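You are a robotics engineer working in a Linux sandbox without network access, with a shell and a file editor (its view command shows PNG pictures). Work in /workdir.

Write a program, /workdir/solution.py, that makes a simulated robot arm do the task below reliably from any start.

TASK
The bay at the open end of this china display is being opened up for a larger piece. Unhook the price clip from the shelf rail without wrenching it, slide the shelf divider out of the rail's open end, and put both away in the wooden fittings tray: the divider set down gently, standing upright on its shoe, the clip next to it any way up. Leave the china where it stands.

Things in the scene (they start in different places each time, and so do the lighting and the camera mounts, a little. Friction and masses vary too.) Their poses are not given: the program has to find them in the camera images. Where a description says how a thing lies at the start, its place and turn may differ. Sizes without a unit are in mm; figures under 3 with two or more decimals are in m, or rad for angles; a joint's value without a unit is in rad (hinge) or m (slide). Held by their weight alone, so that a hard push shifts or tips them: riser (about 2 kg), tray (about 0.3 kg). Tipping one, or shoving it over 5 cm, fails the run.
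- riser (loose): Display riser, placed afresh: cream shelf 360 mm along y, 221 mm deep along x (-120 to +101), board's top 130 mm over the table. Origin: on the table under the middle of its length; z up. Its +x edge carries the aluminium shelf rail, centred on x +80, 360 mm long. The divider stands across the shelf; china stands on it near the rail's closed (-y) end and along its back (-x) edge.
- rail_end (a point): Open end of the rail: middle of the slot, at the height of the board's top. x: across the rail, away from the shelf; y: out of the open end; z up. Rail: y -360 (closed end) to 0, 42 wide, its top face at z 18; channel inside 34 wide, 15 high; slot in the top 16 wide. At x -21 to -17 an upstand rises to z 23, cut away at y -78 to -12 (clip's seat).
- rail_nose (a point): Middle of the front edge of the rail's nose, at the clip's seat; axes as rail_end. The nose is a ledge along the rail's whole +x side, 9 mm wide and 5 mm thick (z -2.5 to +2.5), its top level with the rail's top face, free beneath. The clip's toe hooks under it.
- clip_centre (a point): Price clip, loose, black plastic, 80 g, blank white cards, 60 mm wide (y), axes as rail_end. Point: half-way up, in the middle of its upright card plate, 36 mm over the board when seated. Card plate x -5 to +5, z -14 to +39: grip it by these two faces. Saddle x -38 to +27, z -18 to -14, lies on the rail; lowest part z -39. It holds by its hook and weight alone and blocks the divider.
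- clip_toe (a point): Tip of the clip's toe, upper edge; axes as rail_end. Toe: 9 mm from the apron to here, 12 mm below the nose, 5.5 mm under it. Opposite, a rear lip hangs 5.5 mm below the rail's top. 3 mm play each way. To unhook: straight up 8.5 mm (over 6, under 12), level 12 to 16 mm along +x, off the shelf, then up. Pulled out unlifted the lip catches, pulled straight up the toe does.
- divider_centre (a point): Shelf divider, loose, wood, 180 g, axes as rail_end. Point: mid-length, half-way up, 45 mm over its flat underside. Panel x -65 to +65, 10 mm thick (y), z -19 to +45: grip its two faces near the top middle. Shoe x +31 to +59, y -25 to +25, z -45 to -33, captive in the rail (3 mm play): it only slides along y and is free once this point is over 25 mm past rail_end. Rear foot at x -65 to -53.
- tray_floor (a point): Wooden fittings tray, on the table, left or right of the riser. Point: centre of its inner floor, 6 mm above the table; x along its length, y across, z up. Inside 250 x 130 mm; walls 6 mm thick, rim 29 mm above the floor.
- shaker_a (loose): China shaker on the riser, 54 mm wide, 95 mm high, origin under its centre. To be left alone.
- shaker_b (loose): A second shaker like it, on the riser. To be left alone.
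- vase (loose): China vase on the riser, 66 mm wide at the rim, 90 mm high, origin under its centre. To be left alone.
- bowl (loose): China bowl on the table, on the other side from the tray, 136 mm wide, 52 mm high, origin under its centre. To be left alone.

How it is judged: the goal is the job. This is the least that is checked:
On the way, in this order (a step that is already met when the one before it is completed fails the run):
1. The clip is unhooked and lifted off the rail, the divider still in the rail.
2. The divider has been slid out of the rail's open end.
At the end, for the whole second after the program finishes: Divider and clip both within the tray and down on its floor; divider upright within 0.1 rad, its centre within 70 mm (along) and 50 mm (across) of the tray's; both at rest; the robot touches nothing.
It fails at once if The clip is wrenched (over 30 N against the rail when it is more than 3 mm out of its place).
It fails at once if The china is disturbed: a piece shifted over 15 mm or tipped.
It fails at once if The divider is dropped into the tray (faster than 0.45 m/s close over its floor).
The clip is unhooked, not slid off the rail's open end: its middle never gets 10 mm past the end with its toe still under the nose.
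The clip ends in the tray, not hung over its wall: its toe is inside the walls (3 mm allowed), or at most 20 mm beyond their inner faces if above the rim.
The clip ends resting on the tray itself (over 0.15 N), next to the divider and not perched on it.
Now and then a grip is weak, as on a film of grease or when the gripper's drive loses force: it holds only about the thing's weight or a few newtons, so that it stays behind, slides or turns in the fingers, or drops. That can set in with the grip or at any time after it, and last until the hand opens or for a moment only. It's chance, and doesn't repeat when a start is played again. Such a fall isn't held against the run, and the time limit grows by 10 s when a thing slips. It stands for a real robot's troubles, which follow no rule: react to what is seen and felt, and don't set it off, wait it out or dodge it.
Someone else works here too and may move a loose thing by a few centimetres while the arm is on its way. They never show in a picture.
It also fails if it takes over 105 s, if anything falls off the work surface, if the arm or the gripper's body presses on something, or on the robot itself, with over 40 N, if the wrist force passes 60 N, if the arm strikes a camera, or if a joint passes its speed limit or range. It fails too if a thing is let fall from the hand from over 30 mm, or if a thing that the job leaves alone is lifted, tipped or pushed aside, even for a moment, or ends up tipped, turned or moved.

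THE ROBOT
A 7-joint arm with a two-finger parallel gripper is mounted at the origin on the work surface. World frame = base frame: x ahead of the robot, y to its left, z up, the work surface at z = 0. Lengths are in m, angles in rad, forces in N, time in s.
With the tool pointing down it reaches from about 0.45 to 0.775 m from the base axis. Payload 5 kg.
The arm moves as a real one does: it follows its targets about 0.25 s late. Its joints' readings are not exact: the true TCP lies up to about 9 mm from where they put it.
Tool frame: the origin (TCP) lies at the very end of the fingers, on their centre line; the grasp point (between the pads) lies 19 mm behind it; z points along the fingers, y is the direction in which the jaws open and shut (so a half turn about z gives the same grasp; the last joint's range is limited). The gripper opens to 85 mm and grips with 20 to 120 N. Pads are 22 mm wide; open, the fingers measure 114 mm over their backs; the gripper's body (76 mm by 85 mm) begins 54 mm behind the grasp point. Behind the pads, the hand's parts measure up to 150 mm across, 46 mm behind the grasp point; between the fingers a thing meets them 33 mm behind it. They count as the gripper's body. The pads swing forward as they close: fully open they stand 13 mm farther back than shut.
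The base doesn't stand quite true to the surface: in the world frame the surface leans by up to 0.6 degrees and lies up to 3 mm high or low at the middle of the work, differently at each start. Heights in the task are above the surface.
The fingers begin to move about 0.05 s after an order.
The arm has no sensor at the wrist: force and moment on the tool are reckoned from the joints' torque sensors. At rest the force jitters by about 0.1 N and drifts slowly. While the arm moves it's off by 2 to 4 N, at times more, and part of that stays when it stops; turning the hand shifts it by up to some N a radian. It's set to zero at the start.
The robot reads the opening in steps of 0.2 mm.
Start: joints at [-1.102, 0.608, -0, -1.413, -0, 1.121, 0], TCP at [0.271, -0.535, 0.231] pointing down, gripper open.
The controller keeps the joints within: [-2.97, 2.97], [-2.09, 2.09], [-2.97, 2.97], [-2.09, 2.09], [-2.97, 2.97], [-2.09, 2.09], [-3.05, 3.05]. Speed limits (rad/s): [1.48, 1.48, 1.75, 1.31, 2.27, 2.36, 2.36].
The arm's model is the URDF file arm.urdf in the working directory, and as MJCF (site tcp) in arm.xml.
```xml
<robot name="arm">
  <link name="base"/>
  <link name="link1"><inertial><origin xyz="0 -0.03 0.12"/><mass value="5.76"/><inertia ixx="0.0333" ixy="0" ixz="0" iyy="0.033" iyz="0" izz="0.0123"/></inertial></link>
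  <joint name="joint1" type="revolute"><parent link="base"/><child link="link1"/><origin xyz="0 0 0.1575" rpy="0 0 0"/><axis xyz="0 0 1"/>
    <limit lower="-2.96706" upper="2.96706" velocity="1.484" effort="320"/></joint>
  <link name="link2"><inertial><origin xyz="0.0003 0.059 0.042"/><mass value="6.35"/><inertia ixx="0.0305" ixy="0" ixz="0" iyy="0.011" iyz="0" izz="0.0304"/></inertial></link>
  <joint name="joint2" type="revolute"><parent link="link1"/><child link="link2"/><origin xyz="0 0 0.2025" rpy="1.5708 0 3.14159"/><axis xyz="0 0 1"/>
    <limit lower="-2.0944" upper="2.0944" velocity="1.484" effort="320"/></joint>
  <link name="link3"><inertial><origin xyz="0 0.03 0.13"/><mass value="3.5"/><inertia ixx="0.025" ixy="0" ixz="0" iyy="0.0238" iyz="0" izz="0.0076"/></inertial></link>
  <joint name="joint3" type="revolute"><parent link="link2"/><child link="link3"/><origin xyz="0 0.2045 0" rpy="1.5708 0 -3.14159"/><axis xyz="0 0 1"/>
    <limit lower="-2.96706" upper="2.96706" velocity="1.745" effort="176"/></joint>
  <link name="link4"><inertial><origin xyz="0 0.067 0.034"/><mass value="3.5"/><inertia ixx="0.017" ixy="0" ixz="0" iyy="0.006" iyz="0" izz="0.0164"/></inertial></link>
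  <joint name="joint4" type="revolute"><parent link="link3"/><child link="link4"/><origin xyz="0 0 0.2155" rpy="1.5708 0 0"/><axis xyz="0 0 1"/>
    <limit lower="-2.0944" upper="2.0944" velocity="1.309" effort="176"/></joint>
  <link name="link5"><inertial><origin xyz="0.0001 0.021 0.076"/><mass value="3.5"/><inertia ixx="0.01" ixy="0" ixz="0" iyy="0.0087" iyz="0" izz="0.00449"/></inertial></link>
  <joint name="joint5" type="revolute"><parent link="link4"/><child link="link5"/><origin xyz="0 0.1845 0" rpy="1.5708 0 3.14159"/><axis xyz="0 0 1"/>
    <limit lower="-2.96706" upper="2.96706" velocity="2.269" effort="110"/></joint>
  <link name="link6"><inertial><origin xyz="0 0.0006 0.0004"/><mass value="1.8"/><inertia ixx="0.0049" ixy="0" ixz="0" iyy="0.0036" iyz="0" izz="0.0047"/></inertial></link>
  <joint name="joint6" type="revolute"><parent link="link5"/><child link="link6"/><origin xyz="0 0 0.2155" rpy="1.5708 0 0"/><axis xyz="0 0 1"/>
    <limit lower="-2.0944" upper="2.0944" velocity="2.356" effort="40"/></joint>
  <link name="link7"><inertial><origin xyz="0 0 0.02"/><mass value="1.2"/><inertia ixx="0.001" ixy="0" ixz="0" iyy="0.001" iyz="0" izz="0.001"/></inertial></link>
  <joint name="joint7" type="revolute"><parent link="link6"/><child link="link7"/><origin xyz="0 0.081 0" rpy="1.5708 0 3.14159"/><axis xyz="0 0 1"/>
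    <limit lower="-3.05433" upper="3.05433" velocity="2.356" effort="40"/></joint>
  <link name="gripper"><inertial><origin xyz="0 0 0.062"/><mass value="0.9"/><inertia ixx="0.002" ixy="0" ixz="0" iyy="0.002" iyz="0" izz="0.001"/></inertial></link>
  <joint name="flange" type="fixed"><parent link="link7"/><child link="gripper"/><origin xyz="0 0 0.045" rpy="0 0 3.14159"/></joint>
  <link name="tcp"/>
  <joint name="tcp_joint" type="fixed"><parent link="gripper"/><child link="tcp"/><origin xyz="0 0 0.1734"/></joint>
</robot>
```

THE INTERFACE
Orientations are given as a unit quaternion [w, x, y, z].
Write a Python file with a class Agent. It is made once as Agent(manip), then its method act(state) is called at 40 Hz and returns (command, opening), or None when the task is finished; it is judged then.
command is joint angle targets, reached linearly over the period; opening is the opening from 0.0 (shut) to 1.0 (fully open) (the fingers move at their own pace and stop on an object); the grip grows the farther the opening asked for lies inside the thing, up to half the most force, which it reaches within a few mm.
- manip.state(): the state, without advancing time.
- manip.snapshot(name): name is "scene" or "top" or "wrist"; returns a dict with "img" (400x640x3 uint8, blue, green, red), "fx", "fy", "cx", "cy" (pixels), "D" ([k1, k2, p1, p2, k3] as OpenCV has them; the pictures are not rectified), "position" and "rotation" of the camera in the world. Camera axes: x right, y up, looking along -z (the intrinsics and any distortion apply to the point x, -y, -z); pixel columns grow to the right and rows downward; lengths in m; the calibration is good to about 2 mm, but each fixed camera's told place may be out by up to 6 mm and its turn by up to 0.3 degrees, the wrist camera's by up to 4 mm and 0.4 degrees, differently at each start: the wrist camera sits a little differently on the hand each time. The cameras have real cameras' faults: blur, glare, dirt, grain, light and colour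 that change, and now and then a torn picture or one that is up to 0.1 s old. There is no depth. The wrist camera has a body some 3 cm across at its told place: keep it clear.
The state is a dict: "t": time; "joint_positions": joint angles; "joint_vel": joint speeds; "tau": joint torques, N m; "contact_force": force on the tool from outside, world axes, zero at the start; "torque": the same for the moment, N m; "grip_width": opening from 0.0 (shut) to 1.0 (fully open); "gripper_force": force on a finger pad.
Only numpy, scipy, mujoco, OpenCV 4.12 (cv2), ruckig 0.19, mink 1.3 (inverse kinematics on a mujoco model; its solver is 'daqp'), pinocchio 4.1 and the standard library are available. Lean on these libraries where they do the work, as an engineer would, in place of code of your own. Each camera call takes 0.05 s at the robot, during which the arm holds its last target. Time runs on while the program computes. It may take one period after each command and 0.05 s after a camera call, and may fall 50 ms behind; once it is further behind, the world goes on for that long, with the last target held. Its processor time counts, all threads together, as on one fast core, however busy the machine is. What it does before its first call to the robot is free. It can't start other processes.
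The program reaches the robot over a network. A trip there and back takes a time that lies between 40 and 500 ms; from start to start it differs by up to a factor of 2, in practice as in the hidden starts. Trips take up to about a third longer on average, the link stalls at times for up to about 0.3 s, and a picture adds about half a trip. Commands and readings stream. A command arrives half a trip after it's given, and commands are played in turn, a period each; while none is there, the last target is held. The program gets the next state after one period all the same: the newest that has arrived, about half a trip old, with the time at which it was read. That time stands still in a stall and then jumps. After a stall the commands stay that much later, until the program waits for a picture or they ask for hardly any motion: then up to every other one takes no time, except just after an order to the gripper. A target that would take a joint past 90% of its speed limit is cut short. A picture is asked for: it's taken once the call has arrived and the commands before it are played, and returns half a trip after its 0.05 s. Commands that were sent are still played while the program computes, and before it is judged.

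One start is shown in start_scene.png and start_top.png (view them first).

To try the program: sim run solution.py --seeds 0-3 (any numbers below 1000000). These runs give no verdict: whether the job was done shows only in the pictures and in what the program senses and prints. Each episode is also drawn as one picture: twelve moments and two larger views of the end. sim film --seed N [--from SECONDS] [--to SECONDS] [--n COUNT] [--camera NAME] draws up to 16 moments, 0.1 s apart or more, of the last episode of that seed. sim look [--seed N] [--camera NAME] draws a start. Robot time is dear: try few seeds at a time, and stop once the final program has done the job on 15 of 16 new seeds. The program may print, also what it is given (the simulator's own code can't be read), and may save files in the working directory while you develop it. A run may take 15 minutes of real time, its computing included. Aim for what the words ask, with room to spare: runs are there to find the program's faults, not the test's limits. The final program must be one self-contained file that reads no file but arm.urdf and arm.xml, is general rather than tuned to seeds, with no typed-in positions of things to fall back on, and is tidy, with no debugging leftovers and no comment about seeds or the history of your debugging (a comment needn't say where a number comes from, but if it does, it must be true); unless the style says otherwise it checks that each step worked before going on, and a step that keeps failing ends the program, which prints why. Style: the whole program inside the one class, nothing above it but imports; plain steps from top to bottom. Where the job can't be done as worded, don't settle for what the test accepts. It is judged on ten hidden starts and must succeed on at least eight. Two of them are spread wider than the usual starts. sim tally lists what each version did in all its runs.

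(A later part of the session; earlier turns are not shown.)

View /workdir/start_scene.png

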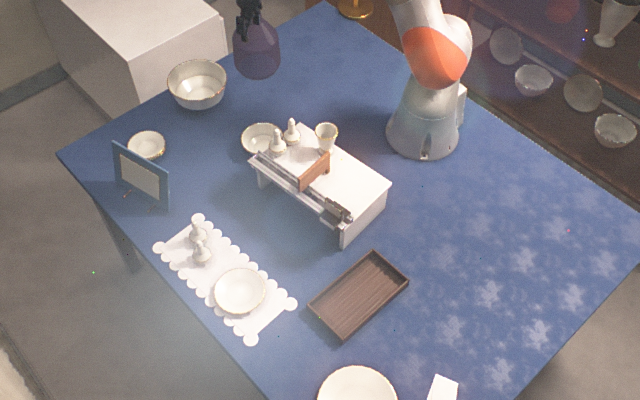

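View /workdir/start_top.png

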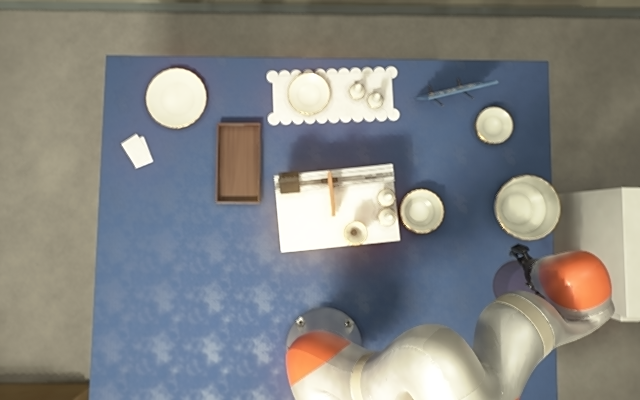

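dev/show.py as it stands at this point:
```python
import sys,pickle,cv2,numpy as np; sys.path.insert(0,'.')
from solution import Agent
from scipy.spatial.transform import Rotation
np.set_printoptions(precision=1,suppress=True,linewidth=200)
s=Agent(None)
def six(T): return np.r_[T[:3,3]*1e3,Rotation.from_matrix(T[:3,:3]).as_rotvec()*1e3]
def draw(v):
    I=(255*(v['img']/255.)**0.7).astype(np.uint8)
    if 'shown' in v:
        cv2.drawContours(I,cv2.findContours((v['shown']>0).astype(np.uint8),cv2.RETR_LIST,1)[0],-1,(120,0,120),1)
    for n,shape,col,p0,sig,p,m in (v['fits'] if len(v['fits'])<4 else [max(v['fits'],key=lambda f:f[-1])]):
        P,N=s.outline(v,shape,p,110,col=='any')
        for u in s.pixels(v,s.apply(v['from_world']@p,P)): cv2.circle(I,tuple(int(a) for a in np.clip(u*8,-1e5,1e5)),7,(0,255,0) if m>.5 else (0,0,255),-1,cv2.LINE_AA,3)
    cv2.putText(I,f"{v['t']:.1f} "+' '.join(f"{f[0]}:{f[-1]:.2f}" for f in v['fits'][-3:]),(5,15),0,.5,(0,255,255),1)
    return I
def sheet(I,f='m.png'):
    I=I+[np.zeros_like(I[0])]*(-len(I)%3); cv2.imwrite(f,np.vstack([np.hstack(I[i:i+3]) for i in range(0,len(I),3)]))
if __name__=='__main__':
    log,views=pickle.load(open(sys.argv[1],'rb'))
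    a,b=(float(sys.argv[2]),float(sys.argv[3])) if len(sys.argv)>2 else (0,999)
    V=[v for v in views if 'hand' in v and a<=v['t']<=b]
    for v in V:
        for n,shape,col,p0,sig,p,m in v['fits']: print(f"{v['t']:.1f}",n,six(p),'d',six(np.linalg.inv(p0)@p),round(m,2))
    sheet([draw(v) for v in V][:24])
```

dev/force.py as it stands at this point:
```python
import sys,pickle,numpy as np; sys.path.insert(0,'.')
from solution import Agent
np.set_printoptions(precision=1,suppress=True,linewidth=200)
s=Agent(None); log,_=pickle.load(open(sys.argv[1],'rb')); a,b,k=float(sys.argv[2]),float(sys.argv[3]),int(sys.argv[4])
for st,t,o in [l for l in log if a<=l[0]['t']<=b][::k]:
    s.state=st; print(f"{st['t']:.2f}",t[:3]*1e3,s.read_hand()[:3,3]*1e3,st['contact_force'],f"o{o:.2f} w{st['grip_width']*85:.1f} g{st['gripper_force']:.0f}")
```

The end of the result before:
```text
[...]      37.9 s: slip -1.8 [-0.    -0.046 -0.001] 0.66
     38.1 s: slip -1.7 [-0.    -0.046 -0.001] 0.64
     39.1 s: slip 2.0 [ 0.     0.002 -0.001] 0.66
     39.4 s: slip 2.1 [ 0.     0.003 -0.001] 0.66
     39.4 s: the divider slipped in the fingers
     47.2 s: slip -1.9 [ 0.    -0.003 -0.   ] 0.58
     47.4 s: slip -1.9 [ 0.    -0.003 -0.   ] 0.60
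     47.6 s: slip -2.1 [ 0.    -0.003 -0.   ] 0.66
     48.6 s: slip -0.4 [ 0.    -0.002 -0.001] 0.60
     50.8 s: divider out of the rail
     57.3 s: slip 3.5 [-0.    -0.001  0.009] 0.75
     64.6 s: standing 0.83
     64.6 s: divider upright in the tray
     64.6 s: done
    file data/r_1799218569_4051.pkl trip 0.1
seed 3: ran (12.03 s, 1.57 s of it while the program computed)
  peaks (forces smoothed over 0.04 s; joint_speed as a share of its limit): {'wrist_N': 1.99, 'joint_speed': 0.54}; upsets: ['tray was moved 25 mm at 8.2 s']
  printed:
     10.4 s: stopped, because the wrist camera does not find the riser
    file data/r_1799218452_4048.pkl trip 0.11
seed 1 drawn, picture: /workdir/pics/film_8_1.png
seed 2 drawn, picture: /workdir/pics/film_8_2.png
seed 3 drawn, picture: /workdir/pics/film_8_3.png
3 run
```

```bash
cd /workdir; python dev/show.py data/r_1799218452_4048.pkl; cp m.png m3.png; f=data/r_1799218542_4101.pkl; python dev/show.py $f; cp m.png m1.png; python dev/force.py $f 21.3 27 4 | tail -42;  f=data/r_1799218569_4051.pkl; python dev/show.py $f 8 100
```

View /workdir/m3.png

View /workdir/m1.png

View /workdir/m.png

```text
4.5 OPEN_PADS [  628.8   155.7   292.2 -2265.5  2176.4    -0. ] d [-1.6 -0.  -0.2 -0.  -0.  -0. ] 0.5
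4.8 OPEN_PADS [  628.9   155.8   292.2 -2265.4  2176.6    -0. ] d [-1.5 -0.  -0.2  0.   0.   0. ] 0.5
5.1 OPEN_PADS [  628.9   155.8   292.2 -2265.4  2176.6    -0. ] d [-1.5 -0.  -0.2 -0.   0.  -0. ] 0.5
5.4 RISER [636.3 263.4 123.4   0.    0.   16.8] d [-12.2  -1.3  -6.6   0.    0.   66.8] 0.56
7.0 RISER [635.  326.3 123.    0.    0.   19. ] d [-12.8   8.1  -0.4   0.    0.   62.1] 0.51
8.7 RISER [650.6 347.5 133.6   0.    0.  -21.9] d [-13.5  -4.7  10.6   0.    0.   79.2] 0.33
9.0 RISER [649.1 347.9 133.5   0.    0.  -15.4] d [-15.1  -4.5  10.4   0.    0.   85.7] 0.39
9.4 RISER [650.2 347.5 133.7   0.    0.  -19.9] d [-13.9  -4.8  10.7   0.    0.   81.2] 0.34
9.9 RISER [651.4 347.2 133.8   0.    0.  -25.6] d [-12.7  -5.   10.8   0.    0.   75.4] 0.32
10.2 RISER [651.4 347.1 133.9   0.    0.  -25.3] d [-12.7  -5.1  10.9   0.    0.   75.8] 0.33
10.6 RISER [649.3 347.7 133.9   0.    0.  -15. ] d [-14.8  -4.7  10.8   0.    0.   86. ] 0.37
4.5 OPEN_PADS [  583.1   162.2   292.2 -2392.   2036.6     0. ] d [-1.1 -0.   1.8 -0.   0.   0. ] 0.45
4.7 OPEN_PADS [  583.2   162.4   292.3 -2391.9  2036.8     0. ] d [-1.1 -0.   1.7 -0.   0.  -0. ] 0.44
4.9 OPEN_PADS [  583.2   162.4   292.1 -2391.9  2036.8     0. ] d [-1.   0.   1.9  0.  -0.  -0. ] 0.48
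5.2 RISER [588.9 200.3 126.3   0.    0.  126.9] d [-3.5  2.3 -3.7  0.   0.  26.9] 0.86
6.6 RISER [588.8 199.9 126.3   0.    0.  128.1] d [-0.1 -0.3  0.   0.   0.   1.2] 0.88
8.7 CLIP [604.  155.9 159.8   0.    0.  127. ] d [ 0.9 -0.6 -2.6  0.   0.  -1.1] 0.63
11.5 CLIP [ 604.1  151.2  169.  -211.5  -13.2  123.5] d [-0.5  0.2 -0.2 38.2  0.8 -3. ] 0.58
15.1 CLIP [616.3 158.6 191.8  22.3   1.5 128.3] d [-0.4  0.5 -2.9 -2.7  0.   1.3] 0.77
19.3 TRAY [ 532.  -285.     0.7    0.     0.   -58.7] d [ 3.1  1.  -5.3  0.   0.  12.1] 1.0
21.2 TRAY [ 531.6 -284.4   -1.2    0.     0.   -62.2] d [-0.4  0.6 -1.8  0.   0.  -3.6] 1.0
21.5 CLIP [ 463.7 -292.5  116.4    3.9   -0.   -58. ] d [ -0.3   0.   -0.3 -21.1   0.    1.7] 0.84
28.5 CLIP [ 453.5 -288.1   31.3  448.4   -8.7 3070.4] d [  1.6  -0.1  -1.5 -11.1   0.  -37.4] 0.54
28.5 CLIP [ 447.6 -287.7   19.9   28.9 1963.8  -19.3] d [-1.4  0.5 -0.5 27.2 -0.  11.3] 0.65
28.5 CLIP [ 454.8 -289.    30.8   -4.6 -290.   -31.6] d [ -1.   -0.9  -1.2  -9.1   0.  -30.5] 0.65
28.5 CLIP [ 456.7 -283.6   33.3  421.7  -47.7 2887.9] d [-0.7 -0.8  1.4  1.1  0.   3.9] 0.39
28.5 CLIP [ 444.  -282.7   18.9  179.4 1957.7 -119.8] d [ -0.9  -2.4   0.8 -42.8  -0.  -17.7] 0.47
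28.5 CLIP [  446.6  -288.8    17.9 -2612.3     0.8  1744.5] d [ 0.2  0.6  1.   0.6 -0.   0.2] 0.52
28.5 CLIP [  462.5  -271.4    22.7  1550.2 -1646.    860.6] d [-1.3  1.1 -0.1 -4.6  0.   2.9] 0.55
28.5 CLIP [ 459.8 -288.8   24.4 2728.6  -56.9 1514.8] d [  0.7   0.6  -0.1 -35.4  -0.   22. ] 0.52
36.8 TRAY [ 531.1 -285.7    1.6    0.     0.   -63.5] d [ 5.5 -1.4  2.8  0.   0.  -1.2] 0.99
38.6 TRAY [ 507.1 -284.4   -0.5    0.     0.   -64.4] d [ 0.  -0.2 -2.1  0.   0.  -0.9] 1.0
40.0 TRAY [ 530.5 -285.9   -0.4    0.     0.   -62.5] d [-0.5  0.   0.1  0.   0.   1.9] 1.0
41.4 TRAY [ 506.6 -284.3   -0.8    0.     0.   -65.5] d [ 0.   0.1 -0.3  0.   0.  -3. ] 0.99
42.8 TRAY [ 530.4 -285.9   -0.4    0.     0.   -62.5] d [-0.2 -0.   0.3  0.   0.   3.1] 0.99
44.1 TRAY [ 506.4 -284.3   -0.7    0.     0.   -64.8] d [ 0.   0.1 -0.2  0.   0.  -2.3] 0.99
45.5 TRAY [ 530.5 -285.9   -0.3    0.     0.   -61.8] d [0.1 0.  0.3 0.  0.  3. ] 1.0
47.0 TRAY [ 506.6 -284.3   -0.6    0.     0.   -64.7] d [ 0.   0.1 -0.3  0.   0.  -2.9] 0.99
48.7 TRAY [ 530.7 -285.9   -0.4    0.     0.   -62.4] d [ 0.2 -0.   0.2  0.   0.   2.3] 0.99
22.82 [ 463.5 -292.2   78. ] [ 463.5 -292.2   93.9] [-0.6 -0.5  1.2] o0.10 w9.4 g59
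22.93 [ 463.5 -292.2   73. ] [ 463.5 -292.2   89.8] [-0.4  0.8  1.3] o0.10 w9.4 g59
23.02 [ 463.5 -292.2   68. ] [ 463.5 -292.2   85.3] [-1.8  1.3  1.6] o0.10 w9.4 g59
23.12 [ 463.5 -292.2   63. ] [ 463.5 -292.2   80.5] [-1.6  0.8  1.5] o0.10 w9.4 g59
23.23 [ 463.5 -292.2   58. ] [ 463.5 -292.2   75.5] [-0.1  0.9  0.9] o0.10 w9.4 g59
23.32 [ 463.5 -292.2   53. ] [ 463.5 -292.2   70.6] [-1.3  0.2  0.7] o0.10 w9.4 g59
23.42 [ 463.5 -292.2   49. ] [ 463.5 -292.2   66. ] [-0.5  0.3  0.8] o0.10 w9.4 g59
23.52 [ 463.5 -292.2   48.4] [ 463.5 -292.2   60.6] [-0.9  1.1  0.6] o0.10 w9.4 g59
23.62 [ 463.5 -292.2   48.4] [ 463.5 -292.1   55.8] [-0.8  0.7  0.4] o0.10 w9.4 g59
23.73 [ 463.5 -292.2   48.4] [ 463.5 -292.1   52.1] [-0.7  0.7 -0.3] o0.10 w9.4 g59
23.82 [ 463.5 -292.2   48.4] [ 463.4 -292.1   50.1] [ 0.3 -0.   0.1] o0.10 w9.4 g59
23.93 [ 463.5 -292.2   48.4] [ 463.5 -292.1   49.2] [-0.3  0.2 -0. ] o0.10 w9.4 g59
24.02 [ 463.5 -292.2   48. ] [ 463.5 -292.1   48.7] [-0.3  0.5 -0.1] o0.10 w9.4 g59
24.12 [ 463.5 -292.2   47.4] [ 463.5 -292.1   48.5] [-0.4  0.1  0. ] o0.10 w9.4 g59
24.23 [ 463.5 -292.2   46.8] [ 463.5 -292.2   48.4] [-0.5  0.4 -0. ] o0.10 w9.4 g59
24.32 [ 463.5 -292.2   46.2] [ 463.5 -292.1   48. ] [-0.6  0.7  0.3] o0.10 w9.4 g59
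24.43 [ 463.5 -292.2   45.6] [ 463.5 -292.1   47.6] [-0.7  0.5 -0.2] o0.10 w9.4 g59
24.52 [ 463.5 -292.2   45. ] [ 463.5 -292.1   47. ] [-0.6  0.6 -0.3] o0.10 w9.4 g59
24.62 [ 463.5 -292.2   44.4] [ 463.5 -292.1   46.5] [-0.7  0.8 -0.2] o0.10 w9.4 g59
24.73 [ 463.5 -292.2   43.8] [ 463.5 -292.1   45.9] [-0.7  0.8  0.2] o0.10 w9.4 g59
24.82 [ 463.5 -292.2   43.2] [ 463.5 -292.1   45.3] [-0.7  0.8 -0.1] o0.10 w9.4 g59
24.93 [ 463.5 -292.2   42.6] [ 463.5 -292.1   44.7] [-0.8  0.6 -0.1] o0.10 w9.4 g59
25.02 [ 463.5 -292.2   42. ] [ 463.5 -292.2   44.1] [-0.3  0.5  0.2] o0.10 w9.4 g59
25.12 [ 463.5 -292.2   41.4] [ 463.5 -292.1   43.5] [-0.4  0.7  0.1] o0.10 w9.4 g59
25.23 [ 463.5 -292.2   40.8] [ 463.5 -292.2   42.9] [-0.5  0.8  0.5] o0.10 w9.4 g59
25.32 [ 463.5 -292.2   40.2] [ 463.5 -292.1   42.3] [0.  0.9 0.5] o0.10 w9.4 g59
25.43 [ 463.5 -292.2   39.6] [ 463.5 -292.1   41.7] [-0.6  1.   0.6] o0.10 w9.4 g59
25.52 [ 463.5 -292.2   39. ] [ 463.5 -292.1   41.1] [-0.5  0.9  1.7] o0.10 w9.4 g59
25.62 [ 463.5 -292.2   41.3] [ 463.5 -292.2   40.9] [-8.   4.4 29.9] o0.10 w9.4 g63
25.73 [ 463.5 -292.2   41.3] [ 463.5 -292.2   40.8] [-12.4   7.4  46.4] o0.10 w9.4 g66
25.82 [ 463.5 -292.2   41.3] [ 463.5 -292.2   41. ] [-6.7  4.3 22.1] o0.10 w9.4 g62
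25.93 [ 463.5 -292.2   41.3] [ 463.5 -292.2   41.1] [-2.1  2.3  7. ] o0.10 w9.4 g60
26.02 [ 463.5 -292.2   41.3] [ 463.5 -292.2   41.1] [-0.3  1.2  0.4] o0.10 w9.4 g59
26.12 [ 463.5 -292.2   41.3] [ 463.5 -292.2   41.2] [-0.2  1.2 -0.1] o0.25 w9.4 g59
26.23 [ 463.5 -292.2   41.3] [ 463.5 -292.2   41.2] [-0.5  1.  -0.1] o0.44 w9.9 g5
26.32 [ 463.5 -292.2   41.3] [ 463.5 -292.2   41.3] [-0.   1.1  0.5] o0.63 w24.0 g0
26.43 [ 463.5 -292.2   41.3] [ 463.5 -292.2   41.3] [-0.4  1.   0.6] o0.81 w38.9 g0
26.52 [ 463.5 -292.2   41.3] [ 463.5 -292.2   41.3] [-0.2  1.1  0.6] o1.00 w53.7 g0
26.62 [ 463.5 -292.2   41.3] [ 463.5 -292.2   41.3] [-0.2  1.   0.7] o1.00 w68.1 g0
26.73 [ 463.5 -292.2   41.3] [ 463.5 -292.2   41.3] [-0.1  0.9  0.5] o1.00 w81.4 g0
26.82 [ 463.5 -292.2   41.4] [ 463.5 -292.2   41.3] [-0.1  0.9  0.5] o1.00 w85.0 g0
26.93 [ 463.5 -292.2   44.7] [ 463.5 -292.2   41.3] [-0.2  0.9  1. ] o1.00 w85.0 g0
10.4 CLIP [ 641.1  189.1  174.7   35.    -2.2 -139.6] d [ -0.2   0.4  -0.8 -14.9  -0.2  -1.2] 0.62
14.0 CLIP [ 654.   187.2  196.9   28.2   -1.7 -139.8] d [ -0.2   0.3  -0.7 -21.8  -0.2  -1.4] 0.72
18.3 TRAY [ 544.7 -320.5   -3.2    0.     0.    37.6] d [ 1.9 -1.2 -9.2  0.   0.  28.4] 0.95
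20.3 TRAY [ 561.7 -329.5   -4.1    0.     0.    35.5] d [-1.3  2.3 -0.9  0.   0.  -2.1] 0.88
20.6 CLIP [ 477.6 -334.   111.4   45.4    1.1   30.9] d [ -0.1  -0.1   2.6 -29.6  -0.2  -0.4] 0.84
27.6 CLIP [ 485.2 -340.8   28.7    6.7 -289.9   46.2] d [-1.5 -0.9 -0.1 13.3  0.  44.5] 0.65
27.6 CLIP [  476.7  -338.6    16.   2591.5    57.9 -1730.6] d [ -1.2   2.6   1.6 -41.3  -0.  -17.1] 0.5
27.6 CLIP [  514.5  -341.9    20.9 -2666.8  -228.5 -1480.5] d [  0.2  -2.1   0.   43.3  -0.  -26.9] 0.35
27.6 CLIP [ 485.3 -341.7   29.5    7.7 -289.9   53. ] d [  -0.7    2.5    0.5  -50.2    0.  -168.4] 0.67
27.6 CLIP [  491.7  -365.6    29.2  -222.1  -230.7 -1521.2] d [ 1.5  1.1 -0.5 26.4  0.  88.6] 0.5
27.6 CLIP [  474.3  -344.5    16.9  2518.1   237.3 -1681.7] d [-1.5  0.4 -0.1 38.   0.  15.8] 0.42
27.6 CLIP [  485.1  -357.2    26.6    63.7 -2191.9 -2191.9] d [  1.7   0.7  -1.    0.  -61.9  -0. ] 0.44
27.6 CLIP [  477.2  -335.4    21.   -107.9 -2125.8   -59.9] d [ 1.1  0.4  1.2 15.7 -0.  -9.8] 0.35
31.2 RISER [ 637.4  235.3  125.     0.     0.  -133.7] d [ 1.  -0.5 -1.4  0.   0.  -1.6] 0.78
31.2 PANEL [ 570.1   66.5  170.     0.     0.  -143.3] d [ 0.8 -0.2  0.   0.   0.  -9.6] 0.73
33.3 PANEL [ 571.2   67.4  170.     0.     0.  -143.7] d [-1.   1.   0.   0.   0.  -0.4] 0.47
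37.8 PANEL [ 588.8  211.5  172.5    3.2   45.7 -142.6] d [  0.2   0.1  -2.3  -0.1 -29.3   1. ] 0.68
38.0 PANEL [ 588.8  211.6  172.5    3.2   46.4 -142.8] d [  0.2   0.1  -2.3  -0.1 -28.5   0.9] 0.66
38.3 PANEL [ 588.8  211.6  172.4    3.2   46.  -142.8] d [  0.2   0.1  -2.5  -0.  -29.    0.8] 0.64
39.3 PANEL [ 588.7  211.7  172.6    3.1   44.9 -141.8] d [ 0.1  0.1 -4.  -0.  -1.6  1. ] 0.66
39.6 PANEL [ 588.8  211.7  172.5    3.    43.6 -142.2] d [ 0.2  0.  -4.1 -0.  -2.9  0.5] 0.66
42.6 RISER [ 637.6  235.3  125.3    0.     0.  -134.5] d [-5.6 -6.1  0.3  0.   0.  29.2] 0.64
42.6 PANEL [ 587.6  212.4  170.3    0.     0.  -172.6] d [ -1.5   0.6   0.    0.    0.  -38.1] 0.66
45.3 PANEL [ 588.3  211.7  170.3    0.     0.  -153.1] d [-1.2  1.4  0.   0.   0.  19.5] 0.55
47.4 PANEL [ 588.3  211.7  172.6    0.3    3.6 -152.7] d [ 0.1 -0.  -2.1  0.1  3.4  0.3] 0.58
47.6 PANEL [ 588.3  211.7  172.7    0.2    3.5 -152.7] d [ 0.1 -0.  -2.   0.1  3.3  0.3] 0.6
47.8 PANEL [ 588.3  211.7  172.8    0.2    2.7 -152.8] d [ 0.1 -0.  -1.9  0.   2.5  0.3] 0.66
48.8 PANEL [ 588.3  211.8  175.4    0.3    4.6 -152.1] d [ 0.   0.  -3.6  0.   1.9  0.7] 0.6
55.3 TRAY [ 562.7 -329.9   -1.1    0.     0.    32. ] d [ 1.  -0.4  3.   0.   0.  -3.5] 0.96
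57.1 TRAY [ 562.7 -329.7   -2.6    0.     0.    33.5] d [ 0.   0.2 -1.5  0.   0.   1.4] 1.0
57.5 DIVIDER [ 608.1 -343.4  115.3    0.1    1.5   42.7] d [ 0.  -0.7 -1.5  0.   1.3 -8.9] 0.75
64.8 DIVIDER [ 608.  -342.6   41.5    0.     0.    21.8] d [ 0.  -0.1 -0.9  0.   0.  18.9] 0.83
```

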